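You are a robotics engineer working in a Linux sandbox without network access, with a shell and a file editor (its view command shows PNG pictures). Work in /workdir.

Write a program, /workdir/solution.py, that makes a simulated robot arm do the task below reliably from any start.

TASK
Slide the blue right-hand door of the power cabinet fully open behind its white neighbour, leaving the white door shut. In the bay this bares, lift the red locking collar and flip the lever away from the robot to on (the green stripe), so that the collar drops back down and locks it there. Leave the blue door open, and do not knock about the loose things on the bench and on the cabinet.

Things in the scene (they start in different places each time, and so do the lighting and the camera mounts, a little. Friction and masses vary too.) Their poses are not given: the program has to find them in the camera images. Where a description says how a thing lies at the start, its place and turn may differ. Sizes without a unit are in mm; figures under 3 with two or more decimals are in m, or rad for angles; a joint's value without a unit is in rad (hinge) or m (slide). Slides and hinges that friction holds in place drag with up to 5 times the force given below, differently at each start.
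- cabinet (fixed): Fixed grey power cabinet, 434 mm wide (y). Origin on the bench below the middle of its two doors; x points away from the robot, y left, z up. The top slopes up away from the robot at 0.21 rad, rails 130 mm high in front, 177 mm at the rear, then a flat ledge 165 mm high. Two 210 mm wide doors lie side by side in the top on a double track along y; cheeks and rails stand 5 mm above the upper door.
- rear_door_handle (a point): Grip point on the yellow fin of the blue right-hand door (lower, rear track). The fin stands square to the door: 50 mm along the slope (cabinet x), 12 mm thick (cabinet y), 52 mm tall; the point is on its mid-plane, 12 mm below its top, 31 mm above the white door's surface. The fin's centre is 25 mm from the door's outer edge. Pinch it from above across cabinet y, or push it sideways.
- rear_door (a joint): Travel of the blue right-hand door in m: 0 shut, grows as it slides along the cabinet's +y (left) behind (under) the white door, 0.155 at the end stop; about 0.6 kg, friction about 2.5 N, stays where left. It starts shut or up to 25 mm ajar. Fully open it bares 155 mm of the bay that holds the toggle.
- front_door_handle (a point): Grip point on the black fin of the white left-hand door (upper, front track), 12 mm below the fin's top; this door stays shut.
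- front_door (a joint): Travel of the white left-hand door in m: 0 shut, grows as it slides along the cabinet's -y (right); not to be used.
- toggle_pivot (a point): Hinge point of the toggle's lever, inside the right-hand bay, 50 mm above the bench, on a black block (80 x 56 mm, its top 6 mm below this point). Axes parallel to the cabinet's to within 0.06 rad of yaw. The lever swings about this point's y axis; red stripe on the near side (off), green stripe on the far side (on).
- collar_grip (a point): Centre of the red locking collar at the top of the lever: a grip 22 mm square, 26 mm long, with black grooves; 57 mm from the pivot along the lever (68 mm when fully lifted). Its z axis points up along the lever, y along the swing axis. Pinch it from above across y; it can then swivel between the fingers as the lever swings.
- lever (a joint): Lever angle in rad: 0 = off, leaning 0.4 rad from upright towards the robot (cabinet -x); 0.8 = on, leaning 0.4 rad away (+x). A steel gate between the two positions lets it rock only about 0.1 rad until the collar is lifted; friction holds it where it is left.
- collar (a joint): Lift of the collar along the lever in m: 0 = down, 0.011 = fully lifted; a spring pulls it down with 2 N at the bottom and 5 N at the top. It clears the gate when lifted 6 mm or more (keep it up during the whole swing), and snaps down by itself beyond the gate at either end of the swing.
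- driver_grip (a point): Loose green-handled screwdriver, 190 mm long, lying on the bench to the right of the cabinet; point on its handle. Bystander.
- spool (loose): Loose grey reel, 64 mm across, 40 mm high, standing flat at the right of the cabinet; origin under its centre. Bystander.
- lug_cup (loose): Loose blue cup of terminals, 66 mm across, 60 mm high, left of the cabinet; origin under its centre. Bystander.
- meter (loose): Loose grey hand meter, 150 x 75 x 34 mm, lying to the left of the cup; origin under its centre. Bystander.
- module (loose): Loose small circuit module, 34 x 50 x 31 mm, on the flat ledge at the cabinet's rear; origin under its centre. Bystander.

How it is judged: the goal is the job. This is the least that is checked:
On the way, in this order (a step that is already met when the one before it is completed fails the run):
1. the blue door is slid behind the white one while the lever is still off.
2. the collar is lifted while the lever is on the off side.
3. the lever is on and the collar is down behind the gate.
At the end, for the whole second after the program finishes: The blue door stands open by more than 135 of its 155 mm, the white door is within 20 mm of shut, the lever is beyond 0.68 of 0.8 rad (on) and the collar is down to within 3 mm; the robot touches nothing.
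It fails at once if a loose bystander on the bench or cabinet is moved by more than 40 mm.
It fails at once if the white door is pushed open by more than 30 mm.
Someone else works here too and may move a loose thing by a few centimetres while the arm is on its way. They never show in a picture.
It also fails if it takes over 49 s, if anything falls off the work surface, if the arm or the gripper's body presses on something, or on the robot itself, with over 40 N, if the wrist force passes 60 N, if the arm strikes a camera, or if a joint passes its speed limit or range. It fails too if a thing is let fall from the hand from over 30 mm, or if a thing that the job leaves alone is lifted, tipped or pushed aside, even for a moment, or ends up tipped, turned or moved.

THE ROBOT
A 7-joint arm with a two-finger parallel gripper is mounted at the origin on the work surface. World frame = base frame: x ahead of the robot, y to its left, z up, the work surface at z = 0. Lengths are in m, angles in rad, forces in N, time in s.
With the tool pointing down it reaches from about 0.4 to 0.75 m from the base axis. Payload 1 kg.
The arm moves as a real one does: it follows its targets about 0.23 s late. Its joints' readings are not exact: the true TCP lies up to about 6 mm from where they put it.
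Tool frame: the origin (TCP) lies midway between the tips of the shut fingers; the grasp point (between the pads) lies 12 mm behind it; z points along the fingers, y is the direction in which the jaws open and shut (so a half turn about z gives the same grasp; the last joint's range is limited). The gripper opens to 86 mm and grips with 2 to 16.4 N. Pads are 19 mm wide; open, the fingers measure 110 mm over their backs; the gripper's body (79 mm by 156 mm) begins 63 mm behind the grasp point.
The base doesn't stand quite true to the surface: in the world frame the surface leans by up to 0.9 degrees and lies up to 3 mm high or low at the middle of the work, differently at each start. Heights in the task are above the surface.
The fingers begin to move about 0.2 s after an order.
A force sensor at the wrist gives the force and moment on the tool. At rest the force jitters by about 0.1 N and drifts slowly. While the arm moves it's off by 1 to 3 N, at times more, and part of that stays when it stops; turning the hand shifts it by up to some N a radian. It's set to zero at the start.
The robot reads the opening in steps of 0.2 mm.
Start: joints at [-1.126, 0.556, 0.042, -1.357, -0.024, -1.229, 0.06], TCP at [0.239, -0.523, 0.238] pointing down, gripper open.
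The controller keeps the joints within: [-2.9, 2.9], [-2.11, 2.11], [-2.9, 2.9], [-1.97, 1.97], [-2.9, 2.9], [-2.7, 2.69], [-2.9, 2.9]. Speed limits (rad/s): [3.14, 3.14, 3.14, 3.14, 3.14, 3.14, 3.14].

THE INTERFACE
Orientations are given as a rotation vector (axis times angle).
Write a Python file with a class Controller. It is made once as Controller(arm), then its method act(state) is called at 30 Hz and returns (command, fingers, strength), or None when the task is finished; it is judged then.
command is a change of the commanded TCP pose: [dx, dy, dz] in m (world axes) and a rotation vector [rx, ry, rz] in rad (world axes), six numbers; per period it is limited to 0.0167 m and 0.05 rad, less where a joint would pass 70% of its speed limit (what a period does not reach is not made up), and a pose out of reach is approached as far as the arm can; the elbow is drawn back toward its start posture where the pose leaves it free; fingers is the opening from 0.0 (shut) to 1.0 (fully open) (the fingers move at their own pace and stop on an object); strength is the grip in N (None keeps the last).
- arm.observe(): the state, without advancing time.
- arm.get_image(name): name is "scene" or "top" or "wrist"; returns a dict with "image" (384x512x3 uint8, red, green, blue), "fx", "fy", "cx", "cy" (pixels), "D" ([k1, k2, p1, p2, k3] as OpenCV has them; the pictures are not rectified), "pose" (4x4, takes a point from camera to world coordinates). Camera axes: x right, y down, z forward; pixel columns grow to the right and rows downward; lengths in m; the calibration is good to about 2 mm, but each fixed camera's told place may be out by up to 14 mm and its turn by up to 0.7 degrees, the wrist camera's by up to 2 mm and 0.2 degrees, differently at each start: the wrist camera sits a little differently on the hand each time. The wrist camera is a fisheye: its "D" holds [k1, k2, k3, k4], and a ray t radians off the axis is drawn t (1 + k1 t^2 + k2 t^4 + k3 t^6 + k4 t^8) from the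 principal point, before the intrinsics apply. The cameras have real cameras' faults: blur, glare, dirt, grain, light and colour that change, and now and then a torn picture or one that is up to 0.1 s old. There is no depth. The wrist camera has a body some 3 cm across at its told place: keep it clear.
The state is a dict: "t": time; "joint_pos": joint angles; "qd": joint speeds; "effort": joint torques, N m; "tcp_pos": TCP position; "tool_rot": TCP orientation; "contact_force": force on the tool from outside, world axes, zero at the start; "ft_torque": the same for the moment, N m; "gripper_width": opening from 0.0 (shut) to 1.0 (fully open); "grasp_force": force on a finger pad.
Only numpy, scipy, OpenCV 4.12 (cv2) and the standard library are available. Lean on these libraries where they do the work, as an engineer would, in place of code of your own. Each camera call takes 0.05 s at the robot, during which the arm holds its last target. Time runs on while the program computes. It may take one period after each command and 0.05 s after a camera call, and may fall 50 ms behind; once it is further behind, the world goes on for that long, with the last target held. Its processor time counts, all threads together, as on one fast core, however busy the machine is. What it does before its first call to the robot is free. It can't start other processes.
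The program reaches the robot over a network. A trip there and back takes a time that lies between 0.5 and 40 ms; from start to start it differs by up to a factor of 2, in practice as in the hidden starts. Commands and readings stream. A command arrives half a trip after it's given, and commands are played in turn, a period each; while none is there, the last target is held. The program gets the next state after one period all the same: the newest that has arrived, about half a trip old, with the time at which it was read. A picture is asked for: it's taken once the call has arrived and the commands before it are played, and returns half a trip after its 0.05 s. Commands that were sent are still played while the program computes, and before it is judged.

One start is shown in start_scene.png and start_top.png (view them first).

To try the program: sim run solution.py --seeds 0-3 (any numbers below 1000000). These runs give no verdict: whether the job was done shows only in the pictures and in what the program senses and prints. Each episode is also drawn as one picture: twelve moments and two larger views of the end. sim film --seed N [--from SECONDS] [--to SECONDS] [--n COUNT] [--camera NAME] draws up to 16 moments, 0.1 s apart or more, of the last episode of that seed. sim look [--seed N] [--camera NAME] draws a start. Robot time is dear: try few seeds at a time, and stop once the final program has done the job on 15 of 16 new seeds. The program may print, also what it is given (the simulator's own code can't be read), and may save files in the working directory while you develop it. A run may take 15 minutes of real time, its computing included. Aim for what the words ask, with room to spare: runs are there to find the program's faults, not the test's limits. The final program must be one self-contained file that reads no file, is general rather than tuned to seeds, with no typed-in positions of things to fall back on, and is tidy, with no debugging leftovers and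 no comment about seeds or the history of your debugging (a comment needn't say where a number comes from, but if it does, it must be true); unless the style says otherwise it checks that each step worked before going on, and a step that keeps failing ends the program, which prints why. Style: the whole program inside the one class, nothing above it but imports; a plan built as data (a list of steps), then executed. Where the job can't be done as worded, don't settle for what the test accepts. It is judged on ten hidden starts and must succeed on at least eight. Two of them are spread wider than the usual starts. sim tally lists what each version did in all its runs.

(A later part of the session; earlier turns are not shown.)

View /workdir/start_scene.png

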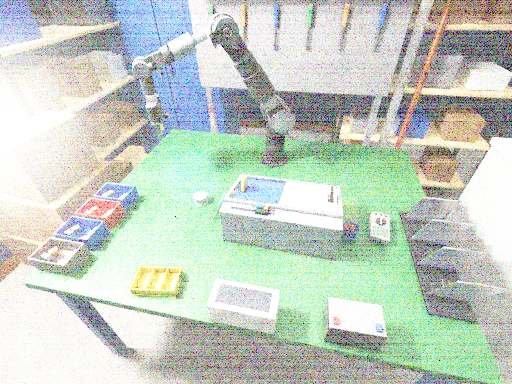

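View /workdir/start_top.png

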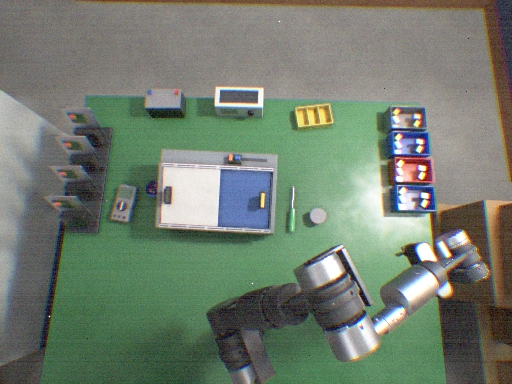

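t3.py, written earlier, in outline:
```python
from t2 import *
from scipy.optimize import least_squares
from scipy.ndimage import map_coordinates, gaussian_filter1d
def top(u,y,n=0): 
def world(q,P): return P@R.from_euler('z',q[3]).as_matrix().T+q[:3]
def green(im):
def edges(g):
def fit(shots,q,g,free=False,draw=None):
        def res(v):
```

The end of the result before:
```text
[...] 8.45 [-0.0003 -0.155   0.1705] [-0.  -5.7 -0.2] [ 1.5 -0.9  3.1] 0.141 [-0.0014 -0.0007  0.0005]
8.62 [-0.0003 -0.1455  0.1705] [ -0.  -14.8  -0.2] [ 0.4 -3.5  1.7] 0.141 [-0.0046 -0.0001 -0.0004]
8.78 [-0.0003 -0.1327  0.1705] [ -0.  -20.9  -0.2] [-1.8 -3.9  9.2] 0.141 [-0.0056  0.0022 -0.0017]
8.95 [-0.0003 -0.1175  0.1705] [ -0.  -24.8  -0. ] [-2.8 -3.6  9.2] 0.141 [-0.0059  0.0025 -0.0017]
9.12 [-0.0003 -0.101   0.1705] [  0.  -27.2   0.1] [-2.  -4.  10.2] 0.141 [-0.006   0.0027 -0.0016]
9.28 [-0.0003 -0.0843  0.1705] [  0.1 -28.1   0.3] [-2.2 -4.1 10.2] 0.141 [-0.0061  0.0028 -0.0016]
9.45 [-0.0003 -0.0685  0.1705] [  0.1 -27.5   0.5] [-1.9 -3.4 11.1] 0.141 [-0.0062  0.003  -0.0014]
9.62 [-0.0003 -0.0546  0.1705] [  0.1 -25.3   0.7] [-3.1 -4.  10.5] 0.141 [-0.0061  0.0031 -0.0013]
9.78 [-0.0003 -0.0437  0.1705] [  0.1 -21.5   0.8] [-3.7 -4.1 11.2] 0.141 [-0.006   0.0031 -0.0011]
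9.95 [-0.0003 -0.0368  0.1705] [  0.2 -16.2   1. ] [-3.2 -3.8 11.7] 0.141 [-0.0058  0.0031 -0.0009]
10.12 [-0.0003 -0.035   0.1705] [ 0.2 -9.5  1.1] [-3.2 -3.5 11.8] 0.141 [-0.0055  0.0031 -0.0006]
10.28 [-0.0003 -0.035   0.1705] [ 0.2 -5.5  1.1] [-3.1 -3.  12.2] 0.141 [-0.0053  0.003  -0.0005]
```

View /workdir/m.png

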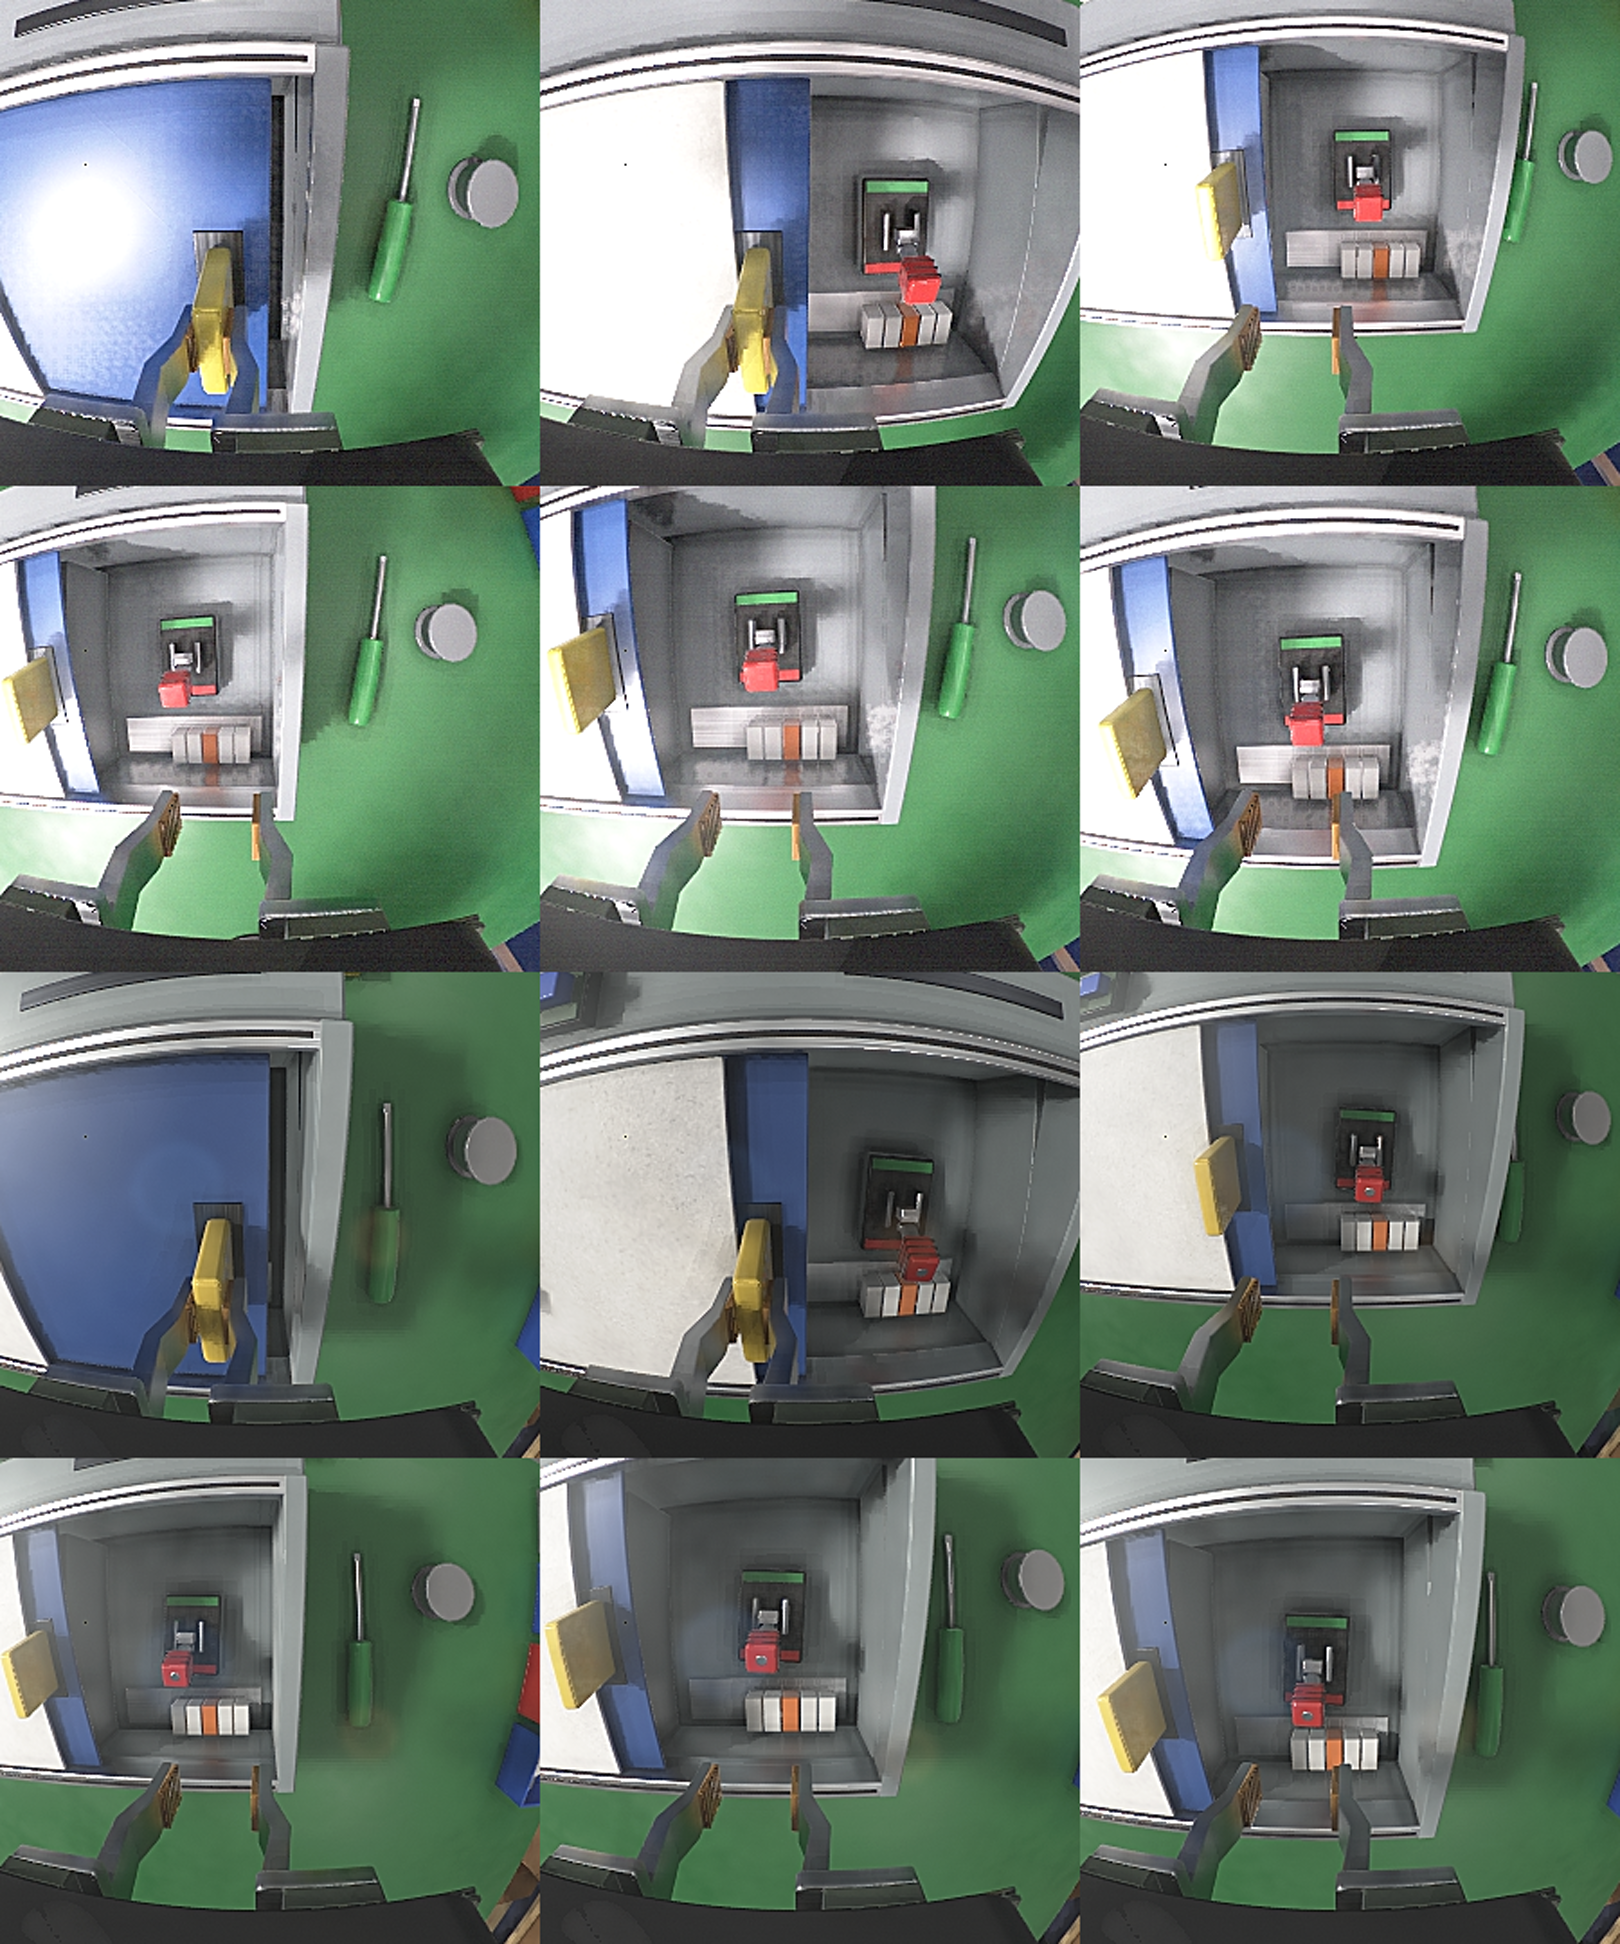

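```bash
cd /workdir; cat > t6.py <<'E'
from t3 import *
rows=[]
for n in (3,2):
    sh,log,q=pickle.load(open(f'd/ex{n}.pkl','rb'))
    U,V=np.meshgrid(np.arange(.07,-.1,-.0002),np.arange(-.085,-.165,-.0002),indexing='ij')
    P=world(q,np.stack([U,V,U*0+.044],-1))
    rows.append(np.hstack([cv2.remap(c['image'],proj(c,P),None,cv2.INTER_CUBIC)[...,::-1] for c in sh[5:]]))
    for c in sh[5:]: print(R.from_euler('z',-q[3]).apply(c['pose'][:3,3]-q[:3]))
m=np.vstack(rows);cv2.imwrite('m.png',m)
for p in [(530,220),(220,200),(700,300),(500,100),(850+250,200),(850+570,220),(850+730,300)]: print(p,m[p][::-1])
E
python3 t6.py
```

View /workdir/m.png

```text
[ 0.0381 -0.0998  0.3848]
[ 0.0372 -0.191   0.3854]
[ 0.0181 -0.148   0.346 ]
[ 0.057  -0.1451  0.3443]
[ 0.0386 -0.1004  0.3849]
[ 0.0371 -0.1911  0.3856]
[ 0.0185 -0.1482  0.3451]
[ 0.0566 -0.1456  0.3452]
(530, 220) [133 124 125]
(220, 200) [77 74 74]
(700, 300) [205 124  85]
(500, 100) [125 126 127]
(1100, 200) [41 41 40]
(1420, 220) [60 46 44]
(1580, 300) [177 108  74]
```

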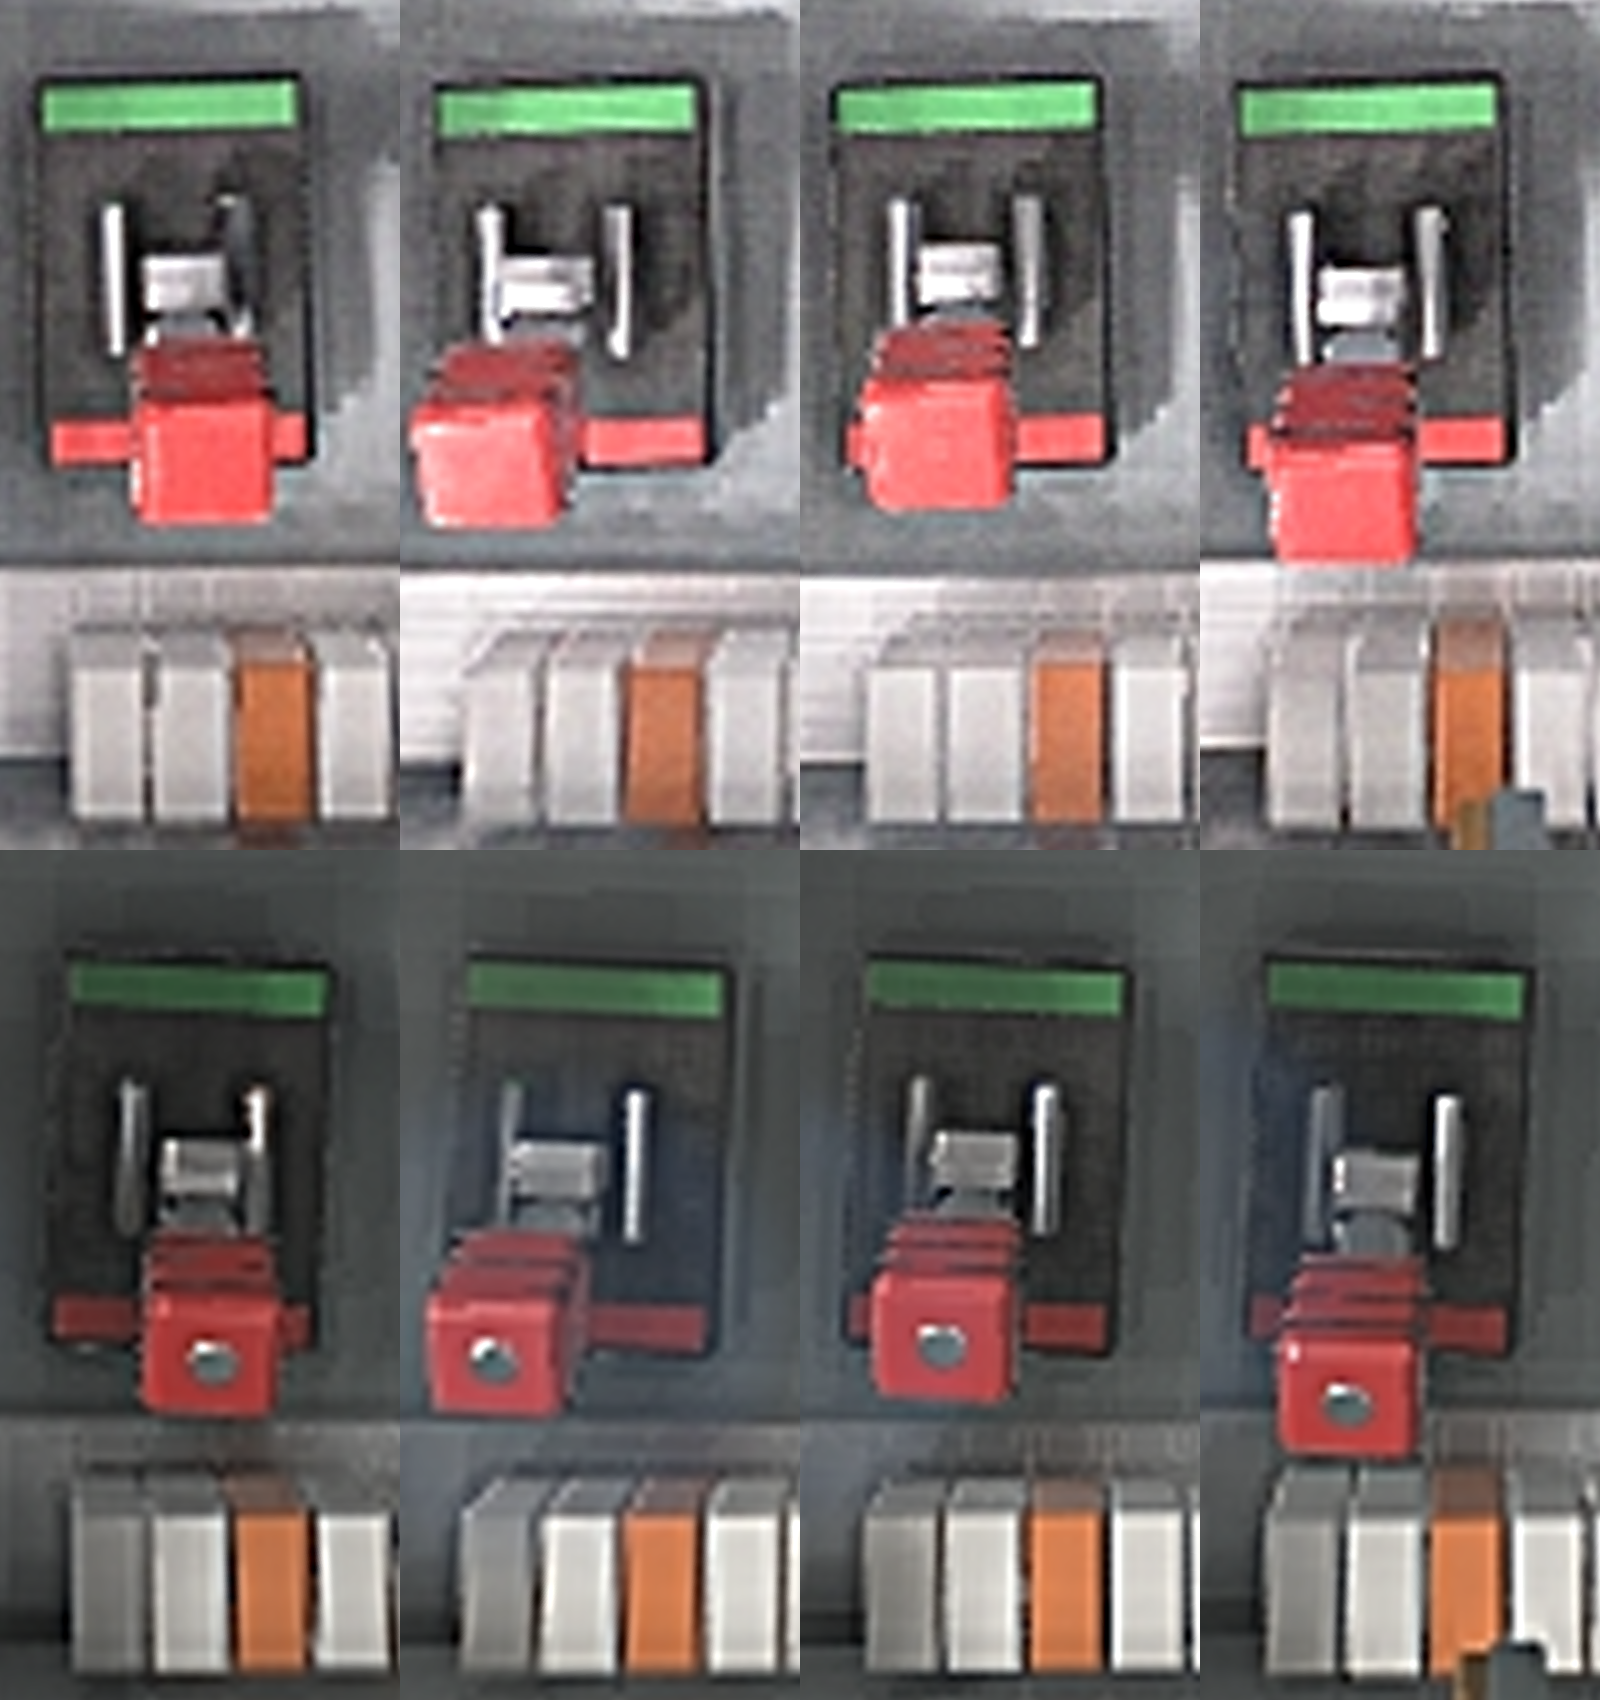

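```bash
cd /workdir; cat > t7.py <<'E'
from t3 import *
Q=[];P=[];Z=[]
for n in range(4):
    for st,p in pickle.load(open(f'd/ex{n}.pkl','rb'))[1][::5]:
        Q.append(st['joint_pos']);P.append(st['tcp_pos']);Z.append(R.from_rotvec(st['tool_rot']).apply([0,0,1]))
Q,P,Z=map(np.array,(Q,P,Z))
def dist(v,P,Z): return np.linalg.norm(P-v[0]*Z-[0,0,v[1]],axis=-1)
r=least_squares(lambda v: dist(v,P,Z)**2-(v[2]+v[3]*np.cos(Q[:,3])+v[4]*np.sin(Q[:,3])),[.3,.3,.3,.3,0]);v=r.x
print(v,r.fun.std())
dmin=np.sqrt(v[2]+v[3]*np.cos(-1.97)+v[4]*np.sin(-1.97))
for z in(.095,.165,.2,.25):
  print(z,[round(next(x for x in np.arange(.2,.7,.002) if dist(v,np.array([x,0,z]),np.array([np.sin(t),0,-np.cos(t)]))>dmin),3) for t in(0,.1,.21)])
E
python3 t7.py
cat > t8.py <<'E'
from t3 import *
import itertools,time
def rays(c,px):
    K=np.array([[c['fx'],0,c['cx']],[0,c['fy'],c['cy']],[0,0,1]])
    return cv2.fisheye.undistortPoints(px.reshape(-1,1,2).astype('f8'),K,c['D']).reshape(-1,2)
ims=[]
for n in (3,2):
    sh,log,q=pickle.load(open(f'd/ex{n}.pkl','rb'))
    for c in sh[5:]:
        im=c['image'][140:280,170:310].astype('f4'); r,g,b=im.transpose(2,0,1)
        red=(r-g-abs(g-b))/(r+20); gr=(g-np.maximum(r,b))/(g+20)
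        ims.append(np.vstack([im[...,::-1],np.dstack([np.clip(red*400,0,255)]*3),np.dstack([red*0,(gr>.15)*255,(red>.15)*255])]))
cv2.imwrite('m.png',cv2.resize(np.hstack(ims),None,fx=1.7,fy=1.7,interpolation=0))
E
python3 t8.py
```

View /workdir/m.png

```text
[ 0.3184  0.3268  0.3042  0.3429 -0.013 ] 0.005646890582701574
0.095 [np.float64(0.42), np.float64(0.452), np.float64(0.488)]
0.165 [np.float64(0.398), np.float64(0.432), np.float64(0.468)]
0.2 [np.float64(0.384), np.float64(0.416), np.float64(0.454)]
0.25 [np.float64(0.354), np.float64(0.386), np.float64(0.424)]
[ WARN:0@0.348] global loadsave.cpp:1063 imwrite_ Unsupported depth image for selected encoder is fallbacked to CV_8U.
```

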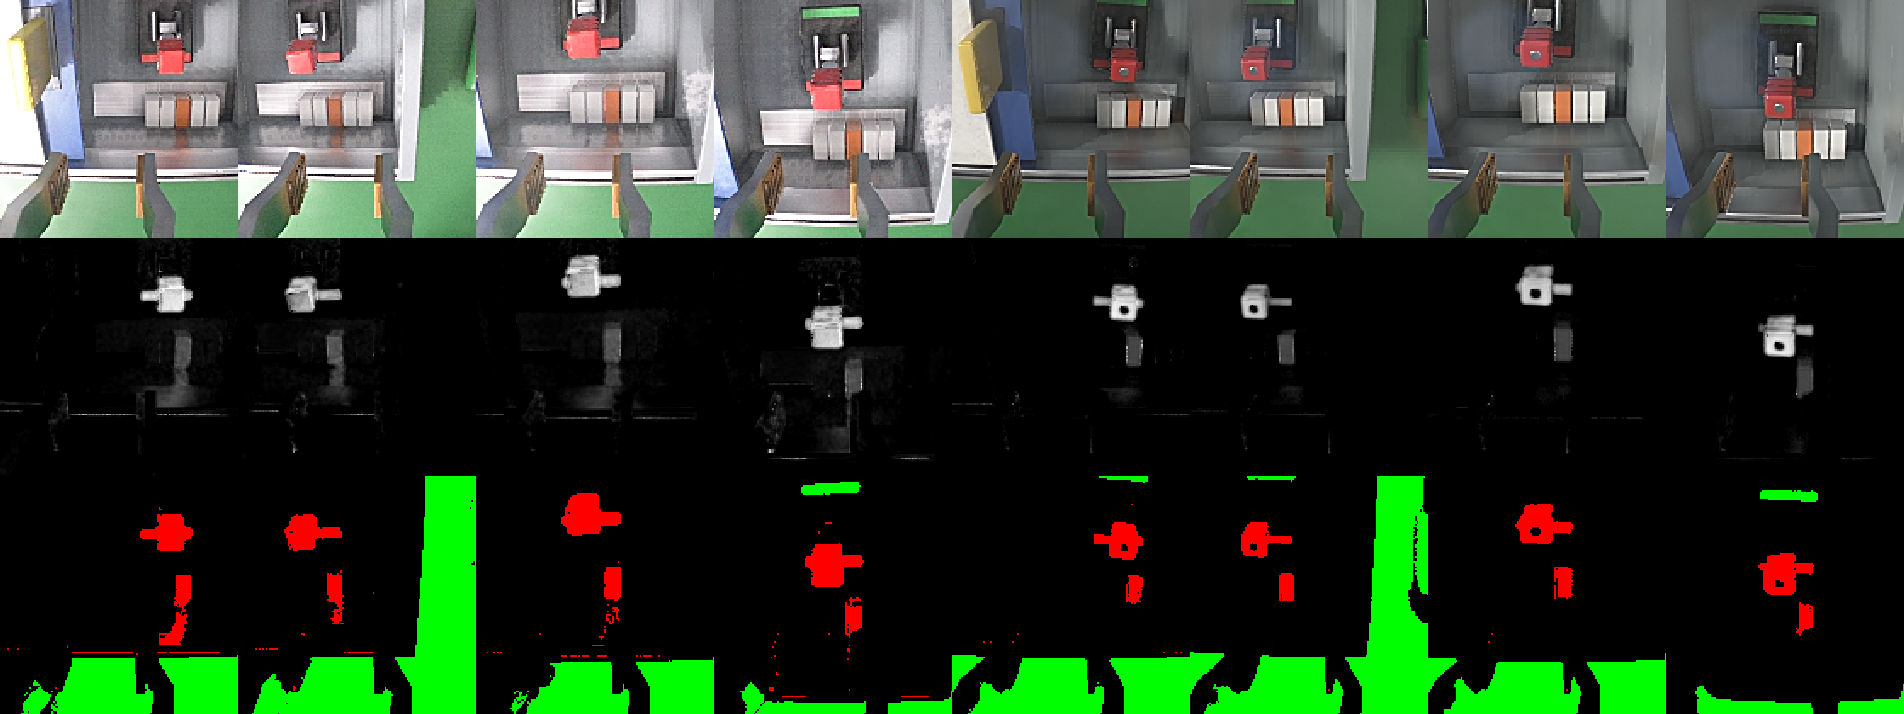

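```bash
cd /workdir; cat > solution.py <<'E'
import itertools
from collections import deque, namedtuple

import cv2
import numpy as np
from scipy.ndimage import gaussian_filter1d
from scipy.optimize import least_squares
from scipy.spatial.transform import Rotation


class Controller:
    """Slides the cabinet's blue door open, then lifts the collar and flips the lever to on.

    The plan is a list of steps. A step is a generator of arm commands that raises Failed
    when its own check does not pass. A frame is [x, y, z, yaw] in the world. Units: m, rad, N, s.
    """

    class Failed(Exception):
        """A step did not work; the message says why."""

    Step = namedtuple("Step", "name action retry_from")

    # Robot
    RATE = 30
    STROKE = 0.086
    GRIP = 16.0
    PAD_DEPTH = 0.012           # from the TCP back to the grasp point
    TRIES = 3
    DEADLINE = 45.0

    # Cabinet, in its own frame
    SLOPE = 0.21
    TOP_HEIGHT = 0.1535         # plane of the rails, above the origin
    HALF_LENGTH = 0.117         # along the slope
    HALF_WIDTH = 0.218
    LEDGE_BACK = 0.177
    LEDGE_HEIGHT = 0.165
    SAFE_HEIGHT = 0.225         # fingertips clear everything on the cabinet
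    FIN_SIZE = (0.050, 0.012, 0.050)
    FIN_RISE = 0.013            # fin's centre above the plane of the rails
    FIN_OPEN = -0.023           # fin's y at the end stop
    DOOR_TRAVEL = 0.155

    # Toggle, in the frame of its pivot
    PIVOT_HEIGHT = 0.050
    STRIPE_SIZE = (0.009, 0.052, 0.0)
    STRIPE_CENTRE = (0.0335, 0.0, -0.006)
    COLLAR_SIZE = (0.022, 0.022, 0.026)
    COLLAR_RADIUS = 0.057
    COLLAR_LIFT = 0.011
    LEVER_ON = 0.8

    # Where the TCP stands for pictures, in the cabinet's frame
    CABINET_VIEWS = ((-0.04, -0.03, 0.28), (-0.04, -0.14, 0.25))
    BAY_VIEWS = ((-0.04, -0.065, 0.225), (-0.04, -0.15, 0.225))

    def __init__(self, arm):
        self.arm = arm
        self.state = None
        self.pos = self.rot = None      # commanded pose
        self.opening = 0.5
        self.cabinet = self.toggle = None
        self.fin = None                 # centre, in the cabinet's frame
        self.angle = self.lift = None   # lever and collar as last seen
        self.views = []
        self.force_zero = np.zeros(3)
        self.hold_pos = None            # TCP position at which the fingers last shut
        self.pull = 0.0                 # commanded lift of the collar
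        self.fixed_cameras = itertools.cycle(("top", "scene"))
        self.plan = [self.Step(*step) for step in (
            ("spot the cabinet", self.spot_cabinet, "spot the cabinet"),
            ("survey the cabinet", self.survey_cabinet, "spot the cabinet"),
            ("find the fin", self.find_fin, "survey the cabinet"),
            ("pinch the fin", self.pinch_fin, "survey the cabinet"),
            ("slide the door", self.slide_door, "survey the cabinet"),
            ("let go of the fin", self.let_go, "let go of the fin"),
            ("look into the bay", self.look_into_bay, "survey the cabinet"),
            ("find the toggle", self.find_toggle, "look into the bay"),
            ("pinch the collar", self.pinch_collar, "look into the bay"),
            ("lift the collar", self.lift_collar, "look into the bay"),
            ("swing the lever", self.swing_lever, "look into the bay"),
            ("lower the collar", self.lower_collar, "look into the bay"),
            ("let go of the collar", self.let_go, "let go of the collar"),
            ("look at the result", self.look_into_bay, "survey the cabinet"),
            ("confirm the lock", self.confirm_lock, "look into the bay"),
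        )]
        self.program = self.execute()

    def act(self, state):
        self.state = state
        command = next(self.program, None)
        return None if command is None else (command, self.opening, self.GRIP)

    def execute(self):
        """Run the plan; after a failed step, back off and resume from its retry point."""
        self.adopt_measured_pose()
        names = [step.name for step in self.plan]
        failures = dict.fromkeys(names, 0)
        index = 0
        while index < len(self.plan):
            step = self.plan[index]
            try:
                for command in step.action():
                    yield command
                    self.require(self.state["t"] < self.DEADLINE, "out of time")
                index += 1
            except self.Failed as reason:
                print(f"Could not {step.name}: {reason}.")
                failures[step.name] += 1
                yield from self.back_off()
                if failures[step.name] >= self.TRIES or self.state["t"] >= self.DEADLINE:
                    print("Giving up.")
                    return
                index = names.index(step.retry_from)
        print("Done: the blue door is open and the lever is locked on.")

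    def require(self, condition, reason):
        if not condition:
            raise self.Failed(reason)

    # ------------------------------------------------------------------ steps

    def spot_cabinet(self):
        """Rough pose from a fixed camera: a blue square with a white one on its left."""
        yield from self.wait(0.1)
        view = self.picture(next(self.fixed_cameras))
        cell = 0.006
        x, y = np.meshgrid(np.arange(0.2, 0.95, cell), np.arange(-0.55, 0.55, cell), indexing="ij")
        pixels = self.project(view, np.dstack([x, y, np.full_like(x, self.TOP_HEIGHT)]))
        plan_view = cv2.remap(cv2.GaussianBlur(view["image"], (0, 0), 1), pixels, None, cv2.INTER_LINEAR)
        blue = np.clip(self.colour(plan_view, "blue") / 0.15, 0, 1)
        white = plan_view.min(axis=2) / (np.percentile(plan_view.min(axis=2), 99) + 1)
        u, v = np.mgrid[-40:41, -40:41] * cell
        candidates = []
        for yaw in np.arange(-0.8, 0.8, 0.03):
            ahead, left = u * np.cos(yaw) + v * np.sin(yaw), v * np.cos(yaw) - u * np.sin(yaw)
            door = ((abs(ahead) < 0.1) & (abs(left - 0.1) < 0.1)).astype(np.float32)
            door /= door.sum()
            score = (cv2.filter2D(white - blue, -1, door)
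                     + cv2.filter2D(blue - white / 2, -1, cv2.flip(door, -1)))
            best = score.argmax()
            candidates.append((score.flat[best], x.flat[best], y.flat[best], 0.0, yaw))
        score, *frame = max(candidates)
        self.require(score > 0.9, "no blue door beside a white one in the picture")
        self.cabinet = np.array(frame)

    def survey_cabinet(self):
        self.views = []
        for place in self.CABINET_VIEWS:
            yield from self.look_from(place)
            self.fit_cabinet()

    def find_fin(self):
        yield from self.wait(0.1)
        self.fit_fin()

    def pinch_fin(self):
        above_centre = self.FIN_SIZE[2] / 2 - 0.013
        point = self.to_world(self.cabinet, self.fin + above_centre * self.tilted(-self.SLOPE))
        yield from self.pinch(point, self.hand(self.cabinet[3]), self.FIN_SIZE[1])

    def slide_door(self):
        """Draw the door along its track, yielding across it, until it meets the end stop."""
        along = self.heading(self.cabinet).apply([0, 1, 0])
        travel = self.FIN_OPEN - self.fin[1]
        start, give = self.pos, np.zeros(3)
        for share in self.ramp(abs(travel) / 0.09):
            across = self.force() - (self.force() @ along) * along
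            give += self.yielding(across)
            yield self.command(start + share * (travel - 0.004) * along + give)
            self.require_grip(self.FIN_SIZE[1], 30)
        yield from self.push_to_stop(along, lambda: travel - self.moved() @ along, self.FIN_SIZE[1], 30)

    def look_into_bay(self):
        """Take pictures of the bay and check in them that the door stands fully open."""
        self.views = []
        for place in self.BAY_VIEWS:
            yield from self.look_from(place)
        self.fit_fin()
        short = self.FIN_OPEN - self.fin[1]
        self.require(short < 0.008, f"the door is {1000 * short:.0f} mm short of open")

    def find_toggle(self):
        yield from self.wait(0.1)
        self.fit_toggle()

    def pinch_collar(self):
        """Lean the hand with the cabinet's slope, as far as the elbow allows at this reach."""
        radius = self.COLLAR_RADIUS + self.lift + 0.003
        point = self.toggle[:3] + radius * self.lever_axes(self.angle)[0]
        lean = np.clip((0.445 - np.hypot(*point[:2])) / 0.32, -0.12, 0.1)
        yield from self.pinch(point, self.hand(self.toggle[3], lean), self.COLLAR_SIZE[1])

    def lift_collar(self):
        up = self.lever_axes(self.angle)[0]
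        self.pull = self.COLLAR_LIFT + 0.001
        yield from self.move(self.hand_on_lever(self.angle, self.pull), speed=0.03)
        for _ in range(int(0.6 * self.RATE)):
            yield self.keep_collar_up(self.angle)
        self.require_grip(self.COLLAR_SIZE[1], 30)
        lift = self.lift + self.moved() @ up
        self.require(lift > 0.0075, f"the collar rose only {1000 * lift:.0f} mm")

    def swing_lever(self):
        for share in self.ramp(1.4):
            yield self.keep_collar_up(self.angle + share * (self.LEVER_ON - 0.03 - self.angle))
            self.require_grip(self.COLLAR_SIZE[1], 28)
        onward = self.lever_axes(self.LEVER_ON)[1]
        end = self.hand_on_lever(self.LEVER_ON, self.pull)
        yield from self.push_to_stop(onward, lambda: (end - self.state["tcp_pos"]) @ onward,
                                     self.COLLAR_SIZE[1], 28)

    def lower_collar(self):
        """Follow the collar down behind the gate, with the lever still held against its stop."""
        up = self.lever_axes(self.LEVER_ON)[0]
        top = self.state["tcp_pos"]
        for _ in range(int(1.2 * self.RATE)):
            if self.force() @ up > 1.0 or (top - self.pos) @ up > self.COLLAR_LIFT:
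                break
            yield self.command(self.pos - up * 0.016 / self.RATE)
        yield from self.wait(0.3)
        drop = (top - self.state["tcp_pos"]) @ up
        self.require(drop > 0.005, f"the collar sank only {1000 * drop:.0f} mm")

    def let_go(self):
        yield from self.back_off()
        self.require(self.width() > 0.03, "the fingers did not open")

    def confirm_lock(self):
        yield from self.find_toggle()
        self.require(self.angle > 0.7, f"the lever stands at {self.angle:.2f} rad")
        self.require(self.lift < 0.003, f"the collar is {1000 * self.lift:.0f} mm up")

    # ----------------------------------------------------------------- motion

    def adopt_measured_pose(self):
        self.pos = np.array(self.state["tcp_pos"])
        self.rot = Rotation.from_rotvec(self.state["tool_rot"])

    def command(self, pos, rot=None):
        """The command that takes the commanded pose to the given one."""
        rot = self.rot if rot is None else rot
        change = np.r_[pos - self.pos, (rot * self.rot.inv()).as_rotvec()]
        self.pos, self.rot = pos, rot
        return change

    def wait(self, seconds):
        for _ in range(round(seconds * self.RATE)):
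            yield np.zeros(6)

    def ramp(self, seconds):
        """Smooth shares from 0 to 1, at a peak pace that would take the given time."""
        time = np.linspace(0, 1, int(1.5 * max(seconds, 0.25) * self.RATE) + 1)[1:]
        return time ** 2 * (3 - 2 * time)

    def move(self, pos, rot=None, speed=0.3, max_force=np.inf):
        start, facing = self.pos, self.rot
        turn = np.zeros(3) if rot is None else (rot * facing.inv()).as_rotvec()
        for share in self.ramp(max(np.linalg.norm(pos - start) / speed, np.linalg.norm(turn) / 1.0)):
            yield self.command(start + share * (pos - start), Rotation.from_rotvec(share * turn) * facing)
            self.require(np.linalg.norm(self.force()) < max_force, "the hand ran into something")

    def settle(self):
        """Wait until the arm has caught up with its commands and stands still."""
        yield from self.wait(0.2)
        trail = deque(maxlen=7)
        for _ in range(self.RATE):
            yield np.zeros(6)
            trail.append(self.state["tcp_pos"])
            if len(trail) == trail.maxlen and np.ptp(trail, axis=0).max() < 0.0006:
                break

    def look_from(self, place):
        yield from self.move(self.to_world(self.cabinet, place), self.hand(self.cabinet[3]))
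        yield from self.settle()
        if np.linalg.norm(self.state["tcp_pos"] - self.pos) > 0.0025:
            self.adopt_measured_pose()
        self.force_zero = np.array(self.state["contact_force"])
        self.views.append(self.picture("wrist"))

    def pinch(self, point, rot, thickness):
        """Come down on a point with the grasp point and shut the fingers on it."""
        fingers = rot.apply([0, 0, 1])
        goal = point + self.PAD_DEPTH * fingers
        self.opening = (thickness + 0.026) / self.STROKE
        yield from self.move(np.r_[goal[:2], self.to_world(self.cabinet, [0, 0, self.SAFE_HEIGHT])[2]], rot)
        yield from self.move(goal + [0, 0, 0.012], speed=0.12, max_force=12)
        yield from self.move(goal, speed=0.03, max_force=12)
        yield from self.settle()
        miss = np.linalg.norm(self.state["tcp_pos"] - goal)
        self.require(miss < 0.006, f"the hand stopped {1000 * miss:.0f} mm from its goal")
        self.force_zero = np.array(self.state["contact_force"])
        self.opening = 0.0
        yield from self.wait(0.7)
        self.require_grip(thickness, 25)
        self.hold_pos = np.array(self.state["tcp_pos"])

    def push_to_stop(self, direction, remaining, thickness, max_force):
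        """Creep on until the hand stalls near where the end stop should be."""
        trail = deque(maxlen=10)
        while len(trail) < trail.maxlen or trail[-1] - trail[0] > 0.0006 or remaining() > 0.005:
            yield self.command(self.pos + direction * 0.012 / self.RATE)
            trail.append(self.state["tcp_pos"] @ direction)
            self.require_grip(thickness, max_force)
            self.require(remaining() > -0.012, "there was no end stop")

    def keep_collar_up(self, angle):
        """Command for a lever angle, trimming the lift to pull a little harder than the spring."""
        tension = -self.force() @ self.lever_axes(angle)[0]
        self.pull = np.clip(self.pull + self.yielding(8.0 - tension), 0.009, 0.017)
        return self.command(self.hand_on_lever(angle, self.pull))

    def back_off(self):
        """Take the load off the hand, open the fingers and rise clear of the cabinet."""
        if self.opening == 0.0:
            yield from self.move(np.array(self.state["tcp_pos"]))
            self.opening = (self.width() + 0.026) / self.STROKE
            yield from self.wait(0.5)
        if self.cabinet is not None:
            yield from self.move(np.r_[self.pos[:2], max(self.pos[2], self.cabinet[2] + self.SAFE_HEIGHT)],
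                                 speed=0.2)

    def yielding(self, force):
        """How far to give way to a force in one period."""
        return 0.0003 * force / self.RATE

    def require_grip(self, thickness, max_force):
        self.require(abs(self.width() - thickness) < 0.005, f"the fingers are {1000 * self.width():.0f} mm apart")
        self.require(np.linalg.norm(self.force()) < max_force, "it resists too much")

    def force(self):
        return self.state["contact_force"] - self.force_zero

    def width(self):
        return self.state["gripper_width"] * self.STROKE

    def moved(self):
        return self.state["tcp_pos"] - self.hold_pos

    # --------------------------------------------------------------- geometry

    @staticmethod
    def heading(frame):
        return Rotation.from_rotvec([0, 0, frame[3]])

    def to_world(self, frame, points):
        return np.asarray(points) @ self.heading(frame).as_matrix().T + frame[:3]

    @staticmethod
    def hand(yaw, lean=0.0):
        """Tool pointing down, jaws across the frame's y, the wrist leaning towards its +x."""
        return Rotation.from_euler("ZYX", [yaw, lean, np.pi])

    @staticmethod
    def tilted(lean):
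        """The upward unit vector, leaning towards +x."""
        return np.array([np.sin(lean), 0, np.cos(lean)])

    def on_top(self, along_slope, y):
        """Points in the plane of the rails, in the cabinet's frame."""
        u, y = np.broadcast_arrays(along_slope, y)
        return np.stack([u * np.cos(self.SLOPE), y, self.TOP_HEIGHT + u * np.sin(self.SLOPE)], axis=-1)

    def lever_axes(self, angle):
        """World directions up along the lever and onward along its swing."""
        lean = angle - self.LEVER_ON / 2
        return self.heading(self.toggle).apply([self.tilted(lean), self.tilted(lean + np.pi / 2)])

    def hand_on_lever(self, angle, lift):
        """TCP position that brings the pinched collar to a lever angle and a lift."""
        radius = self.COLLAR_RADIUS + 0.002
        return (self.hold_pos + (radius + lift) * self.lever_axes(angle)[0]
                - (radius + self.lift) * self.lever_axes(self.angle)[0])

    @staticmethod
    def box(centre, size, lean=0.0):
        corners = np.array(list(itertools.product((-0.5, 0.5), repeat=3))) * size
        return Rotation.from_rotvec([0, lean, 0]).apply(corners) + centre

    # ----------------------------------------------------------------- vision

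    def picture(self, camera):
        """Median of three frames, which drops a torn one and calms the grain."""
        frames = [self.arm.get_image(camera) for _ in range(3)]
        view = dict(frames[-1], fisheye=camera == "wrist")
        view["image"] = np.median([frame["image"] for frame in frames], axis=0).astype(np.float32)
        view["K"] = np.array([[view["fx"], 0, view["cx"]], [0, view["fy"], view["cy"]], [0, 0, 1]])
        return view

    @staticmethod
    def colour(image, name):
        """How strongly each pixel shows a colour, largely regardless of brightness."""
        r, g, b = cv2.split(image)
        excess = {"red": r - g - abs(g - b),
                  "green": g - (r + b) / 2,
                  "blue": b - np.maximum(r, g),
                  "yellow": np.minimum(r, g) - b - abs(r - g) / 2}[name]
        return excess / (np.maximum(np.maximum(r, g), b) + 20)

    @staticmethod
    def to_camera(view, points):
        return (points - view["pose"][:3, 3]) @ view["pose"][:3, :3]

    def project(self, view, points):
        lens = cv2.fisheye if view["fisheye"] else cv2
        local = self.to_camera(view, points).reshape(-1, 1, 3)
        pixels = lens.projectPoints(local, np.zeros(3), np.zeros(3), view["K"], view["D"])[0]
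        return pixels.reshape(*points.shape[:-1], 2).astype(np.float32)

    def outline(self, view, name, region):
        """Undistorted outline of the patches of a colour within a region of the cabinet."""
        strength = self.colour(view["image"], name)
        inside = np.zeros(strength.shape, np.uint8)
        hull = cv2.convexHull(self.project(view, self.to_world(self.cabinet, region)))
        cv2.fillConvexPoly(inside, hull.astype(np.int32), 1)
        strength *= inside
        peak = cv2.blur(strength, (3, 3)).max()
        self.require(peak > 0.1, f"nothing {name} in sight")
        contours = cv2.findContours(np.uint8(strength > 0.5 * peak), cv2.RETR_EXTERNAL, cv2.CHAIN_APPROX_NONE)[0]
        largest = max(map(cv2.contourArea, contours))
        pixels = np.vstack([c for c in contours if cv2.contourArea(c) >= 0.1 * largest])
        return cv2.fisheye.undistortPoints(pixels.astype(float), view["K"], view["D"])[:, 0]

    def locate(self, view, outline, height):
        """Where the middle of an outline lies in the cabinet's frame, given its height."""
        turn = self.heading(self.cabinet).inv()
        eye = turn.apply(view["pose"][:3, 3] - self.cabinet[:3])
        ray = turn.apply(view["pose"][:3, :3] @ np.r_[outline.mean(axis=0), 1])
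        return eye + ray * (height - eye[2]) / ray[2]

    def outside(self, view, outline, corners):
        """Pixels by which outline points lie outside the silhouette of a convex body."""
        local = self.to_camera(view, corners)
        flat = local[:, :2] / local[:, 2:]
        hull = flat[cv2.convexHull(flat.astype(np.float32), returnPoints=False).ravel()]
        sides = np.roll(hull, -1, axis=0) - hull
        normals = sides[:, ::-1] * [1, -1] / np.linalg.norm(sides, axis=1, keepdims=True)
        return view["fx"] * (outline @ normals.T - (hull * normals).sum(axis=1)).max(axis=1)

    def fit_cabinet(self):
        """Fit the cabinet's frame to its four upper edges, which stand out against the green bench."""
        span = np.linspace(-1, 1, 30)
        ledge = np.column_stack(np.broadcast_arrays(self.LEDGE_BACK, 0.2 * span, self.LEDGE_HEIGHT))
        edges = ((self.on_top(-self.HALF_LENGTH, 0.2 * span), (-1, 0, 0)),
                 (self.on_top(0.1 * span, -self.HALF_WIDTH), (0, -1, 0)),
                 (self.on_top(0.1 * span, self.HALF_WIDTH), (0, 1, 0)),
                 (ledge, (1, 0, 0)))
        greens = [self.colour(cv2.GaussianBlur(view["image"], (0, 0), 0.7), "green") for view in self.views]

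        def misfit(frame, sightings):
            errors = []
            for view, ends, rays in sightings:
                normal = np.cross(*(self.to_world(frame, ends) - view["pose"][:3, 3]))
                errors.append(view["fx"] * rays @ normal / np.linalg.norm(normal))
            return np.concatenate(errors + [[frame[2] / 0.005]])

        frame = self.cabinet
        for reach in (0.04, 0.012, 0.006):
            offsets = np.arange(-reach, reach, 0.0005)[:, None]
            sightings = []
            for (view, green), (points, outward) in itertools.product(zip(self.views, greens), edges):
                probes = self.to_world(frame, points[:, None] + offsets * outward)
                profiles = cv2.remap(green, self.project(view, probes), None, cv2.INTER_LINEAR)
                rise = gaussian_filter1d(profiles, 3, axis=1, order=1, mode="nearest")
                hits = probes[np.arange(len(points)), rise.argmax(axis=1)][rise.max(axis=1) > 0.005]
                rays = hits - view["pose"][:3, 3]
                sightings.append((view, points[[0, -1]], rays / np.linalg.norm(rays, axis=1, keepdims=True)))
            fit = least_squares(misfit, frame, args=(sightings,), loss="cauchy", f_scale=120 * reach, x_scale=0.01)
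            frame = fit.x
        matched = np.sum(abs(fit.fun) < 1.5) / len(self.views)
        self.require(matched > 40 and abs(frame[2]) < 0.02, "the cabinet's edges do not match")
        self.cabinet = frame

    def fit_fin(self):
        """Fit the fin's centre to its yellow silhouettes, anywhere along the door's travel."""
        middle = self.on_top(0, self.FIN_OPEN - self.DOOR_TRAVEL / 2) + self.FIN_RISE * self.tilted(-self.SLOPE)
        region = self.box(middle, np.add(self.FIN_SIZE, (0.025, self.DOOR_TRAVEL + 0.03, 0.01)), -self.SLOPE)
        outlines = [self.outline(view, "yellow", region) for view in self.views]
        shape = self.box(0, self.FIN_SIZE, -self.SLOPE)

        def misfit(guess):
            centre, halo = guess[:3], guess[3]
            corners = self.to_world(self.cabinet, shape + centre)
            errors = [self.outside(view, outline, corners) - halo for view, outline in zip(self.views, outlines)]
            return np.concatenate(errors + [(centre - middle)[[0, 2]] / 0.003, [halo]])

        start = np.r_[middle[0], self.locate(self.views[0], outlines[0], middle[2])[1], middle[2], 0]
        fit = least_squares(misfit, start, loss="soft_l1", f_scale=0.7, x_scale=[0.001, 0.001, 0.001, 1])
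        in_track = abs(fit.x[:3] - middle)[[0, 2]].max() < 0.012
        self.require(in_track and np.median(abs(fit.fun)) < 1.5, "the yellow patch is not the fin")
        self.fin = fit.x[:3]

    def fit_toggle(self):
        """Fit pivot, lever angle and lift to the silhouettes of the collar and the two stripes."""
        region = self.box((0.015, -0.125, 0.07), (0.12, 0.11, 0.06))
        reds = [self.outline(view, "red", region) for view in self.views]
        greens = [self.outline(view, "green", region) for view in self.views]
        on_stripe = self.box(self.STRIPE_CENTRE, self.STRIPE_SIZE)[::2]
        off_stripe = on_stripe * [-1, 1, 1]

        def misfit(guess):
            frame, (angle, lift, red_halo, green_halo) = guess[:4], guess[4:]
            lean = angle - self.LEVER_ON / 2
            collar = self.box((self.COLLAR_RADIUS + lift) * self.tilted(lean), self.COLLAR_SIZE, lean)
            collar, on, off = (self.to_world(frame, part) for part in (collar, on_stripe, off_stripe))
            errors = [[(frame[2] - self.cabinet[2] - self.PIVOT_HEIGHT) / 0.003, lift / 0.003]]
            for view, red, green in zip(self.views, reds, greens):
                errors.append(np.minimum(self.outside(view, red, off), self.outside(view, red, collar)) - red_halo)
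                errors.append(np.maximum(self.outside(view, green, on), -self.outside(view, green, collar))
                              - green_halo)
            return np.concatenate(errors)

        frame = self.toggle
        if frame is None:
            stripe = self.locate(self.views[0], greens[0], self.PIVOT_HEIGHT + self.STRIPE_CENTRE[2])
            frame = np.r_[self.to_world(self.cabinet, stripe - self.STRIPE_CENTRE), self.cabinet[3]]
        starts = [np.r_[frame, angle, 0, 0, 0] for angle in np.linspace(0, self.LEVER_ON, 9)]
        fit = least_squares(misfit, min(starts, key=lambda guess: abs(misfit(guess)).sum()), loss="soft_l1",
                            f_scale=0.5, x_scale=[0.001, 0.001, 0.001, 0.02, 0.02, 0.001, 1, 1], max_nfev=25)
        square = abs(fit.x[3] - self.cabinet[3]) < 0.15
        self.require(square and np.median(abs(fit.fun)) < 1.0, "the red and green patches are not the toggle")
        self.toggle = fit.x[:4]
        self.angle, self.lift = fit.x[4:6]
E
cat > wrap.py <<'E'

import pickle, os, time, sys
Base=Controller
_ls=least_squares
LAST={}
def least_squares(*a,**k):
    r=_ls(*a,**k); LAST['r']=r; return r
class Controller(Base):
    def __init__(s,arm):
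        np.set_printoptions(precision=4,suppress=True,linewidth=200)
        super().__init__(arm); s.log=[]; s.shots=[]; s.cur=''; s.fits=[]
        def mk(step):
            def f():
                s.cur=step.name; yield from step.action()
            return step._replace(action=f)
        s.plan=[mk(p) for p in s.plan]
    def picture(s,c):
        v=super().picture(c); s.shots.append(dict(v,image=v['image'].astype('u1'),step=s.cur)); return v
    def rep(s,n,*a):
        r=LAST['r']; print(f"{s.state['t']:.1f}",n,*a,'n',len(r.fun),'med %.2f in %.2f'%(np.median(abs(r.fun)),np.mean(abs(r.fun)<1.5)))
        s.fits.append((n,len(s.shots),s.cabinet,r.x))
    def fit_cabinet(s):
        c=s.cabinet
        try: super().fit_cabinet()
        finally: s.rep('cab',s.cabinet,s.cabinet-c)
    def fit_fin(s):
        try: super().fit_fin()
        finally: s.rep('fin',LAST['r'].x)
    def fit_toggle(s):
        try: super().fit_toggle()
        finally:
            x=LAST['r'].x
            if len(x)>4: s.rep('tog',s.heading(s.cabinet).inv().apply(x[:3]-s.cabinet[:3]),round(x[3]-s.cabinet[3],3),x[4:])
    def act(s,st):
        o=super().act(st); s.log.append((st,s.pos.copy(),s.cur,s.force_zero.copy(),s.pull))
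        if o is None:
            n='%.3f_%.3f'%tuple(s.cabinet[:2]) if s.cabinet is not None else 'none'
            pickle.dump(dict(log=s.log,shots=s.shots,fits=s.fits,cab=s.cabinet,tog=s.toggle),open(f'/workdir/d/r{n}.pkl','wb'))
            pk={}
            for st,_,c,z,_ in s.log: pk[c]=max(pk.get(c,0),np.linalg.norm(st['contact_force']-z))
            print('file',n,'q4 %.2f'%min(l[0]['joint_pos'][3] for l in s.log),{k:round(float(v),1) for k,v in pk.items() if v>4})
        return o
E
cat > go.sh <<'E'
cat solution.py wrap.py > dev.py; sim run dev.py --seeds $1
E
sh go.sh 0,2
```

```text
seed 0: ran (46.7 s, 0.12 s of it while the program computed)
  peaks (forces smoothed over 0.04 s; joint_speed as a share of its limit): {'wrist_N': 11.91, 'joint_speed': 0.18}
  printed:
    3.8 cab [ 0.511   0.0149 -0.0011 -0.3421] [-0.013   0.0129 -0.0011  0.0079] n 100 med 0.26 in 1.00
    5.7 cab [ 0.5105  0.0146 -0.0009 -0.342 ] [-0.0005 -0.0003  0.0002  0.0001] n 199 med 0.32 in 0.99
    6.0 fin [-0.0003 -0.1645  0.163  -0.8985] n 230 med 0.55 in 0.83
    16.2 fin [ 0.0044 -0.0254  0.1687 -6.3622] n 377 med 2.08 in 0.38
    Could not look into the bay: the yellow patch is not the fin.
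    18.3 cab [ 0.5109  0.0143 -0.0012 -0.3436] [ 0.0004 -0.0003 -0.0003 -0.0016] n 101 med 0.27 in 0.98
    19.9 cab [ 0.5104  0.0142 -0.0009 -0.3439] [-0.0005 -0.0001  0.0003 -0.0002] n 203 med 0.31 in 0.99
    20.2 fin [ 0.0018 -0.02    0.1599 -4.1048] n 288 med 1.79 in 0.44
    Could not find the fin: the yellow patch is not the fin.
    22.1 cab [ 0.5109  0.0142 -0.0013 -0.3443] [ 0.0006 -0.     -0.0004 -0.0004] n 101 med 0.26 in 0.99
    23.8 cab [ 0.5103  0.0142 -0.0009 -0.3435] [-0.0006  0.      0.0004  0.0008] n 202 med 0.30 in 0.99
    24.0 fin [ 0.0015 -0.0198  0.1577 -3.5153] n 263 med 1.41 in 0.53
    31.7 fin [ 0.0039 -0.0257  0.1681 -5.6884] n 316 med 1.57 in 0.48
    Could not look into the bay: the yellow patch is not the fin.
    33.8 cab [ 0.5109  0.0143 -0.0012 -0.3443] [ 0.0006  0.0001 -0.0003 -0.0008] n 100 med 0.26 in 0.99
    35.4 cab [ 0.5103  0.0142 -0.0009 -0.3439] [-0.0006 -0.0001  0.0003  0.0004] n 202 med 0.30 in 0.98
    35.7 fin [ 0.002  -0.0201  0.1601 -3.7588] n 318 med 1.84 in 0.43
    Could not find the fin: the yellow patch is not the fin.
    37.6 cab [ 0.511   0.0143 -0.0013 -0.3439] [ 0.0006  0.0001 -0.0004 -0.    ] n 100 med 0.25 in 0.99
    39.2 cab [ 0.5103  0.0143 -0.0009 -0.3435] [-0.0006 -0.0001  0.0004  0.0005] n 200 med 0.31 in 0.98
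    39.5 fin [ 0.0015 -0.0197  0.1569 -3.4707] n 259 med 1.37 in 0.55
    Could not look into the bay: out of time.
    Giving up.
    file 0.510_0.014 q4 -1.78 {'survey the cabinet': 4.4, 'pinch the fin': 6.4, 'slide the door': 9.2, 'let go of the fin': 11.4, 'look into the bay': 4.2}
seed 2: ran (39.83 s, 0.13 s of it while the program computed)
  peaks (forces smoothed over 0.04 s; joint_speed as a share of its limit): {'wrist_N': 12.6, 'joint_speed': 0.15}
  printed:
    4.0 cab [ 0.5986 -0.0258 -0.0064  0.0951] [-0.0274  0.0082 -0.0064 -0.0049] n 98 med 0.24 in 1.00
    5.8 cab [ 0.5987 -0.0262 -0.0065  0.0967] [ 0.0001 -0.0004 -0.0001  0.0016] n 189 med 0.27 in 1.00
    6.1 fin [-0.0002 -0.1606  0.1662 -0.6896] n 221 med 0.42 in 0.97
    15.6 fin [-0.0025 -0.0169  0.1644 -5.1937] n 230 med 2.09 in 0.43
    Could not look into the bay: the yellow patch is not the fin.
    17.8 cab [ 0.5987 -0.027  -0.0065  0.0959] [ 0.0001 -0.0008  0.     -0.0008] n 101 med 0.25 in 1.00
    19.2 cab [ 0.5987 -0.0265 -0.0063  0.0966] [-0.0001  0.0005  0.0002  0.0007] n 189 med 0.25 in 0.99
    19.5 fin [-0.0017 -0.0197  0.1652 -2.5227] n 196 med 0.61 in 0.75
    26.7 fin [-0.0024 -0.0164  0.164  -5.2473] n 224 med 2.03 in 0.43
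    Could not look into the bay: the yellow patch is not the fin.
    28.9 cab [ 0.5989 -0.0261 -0.0066  0.0968] [ 0.0002  0.0004 -0.0002  0.0002] n 100 med 0.22 in 1.00
    30.5 cab [ 0.5988 -0.0263 -0.0065  0.0974] [-0.0001 -0.0002  0.0001  0.0006] n 189 med 0.29 in 0.99
    30.7 fin [-0.0022 -0.0193  0.1641 -2.5187] n 187 med 0.72 in 0.73
    38.0 fin [-0.0028 -0.0168  0.1647 -5.2638] n 226 med 1.89 in 0.45
    Could not look into the bay: the yellow patch is not the fin.
    Giving up.
    file 0.599_-0.026 q4 -1.58 {'pinch the fin': 7.3, 'slide the door': 11.2, 'let go of the fin': 13.1}
seed 0 drawn, picture: /workdir/pics/film_7_0.png
seed 2 drawn, picture: /workdir/pics/film_7_2.png
2 run
```

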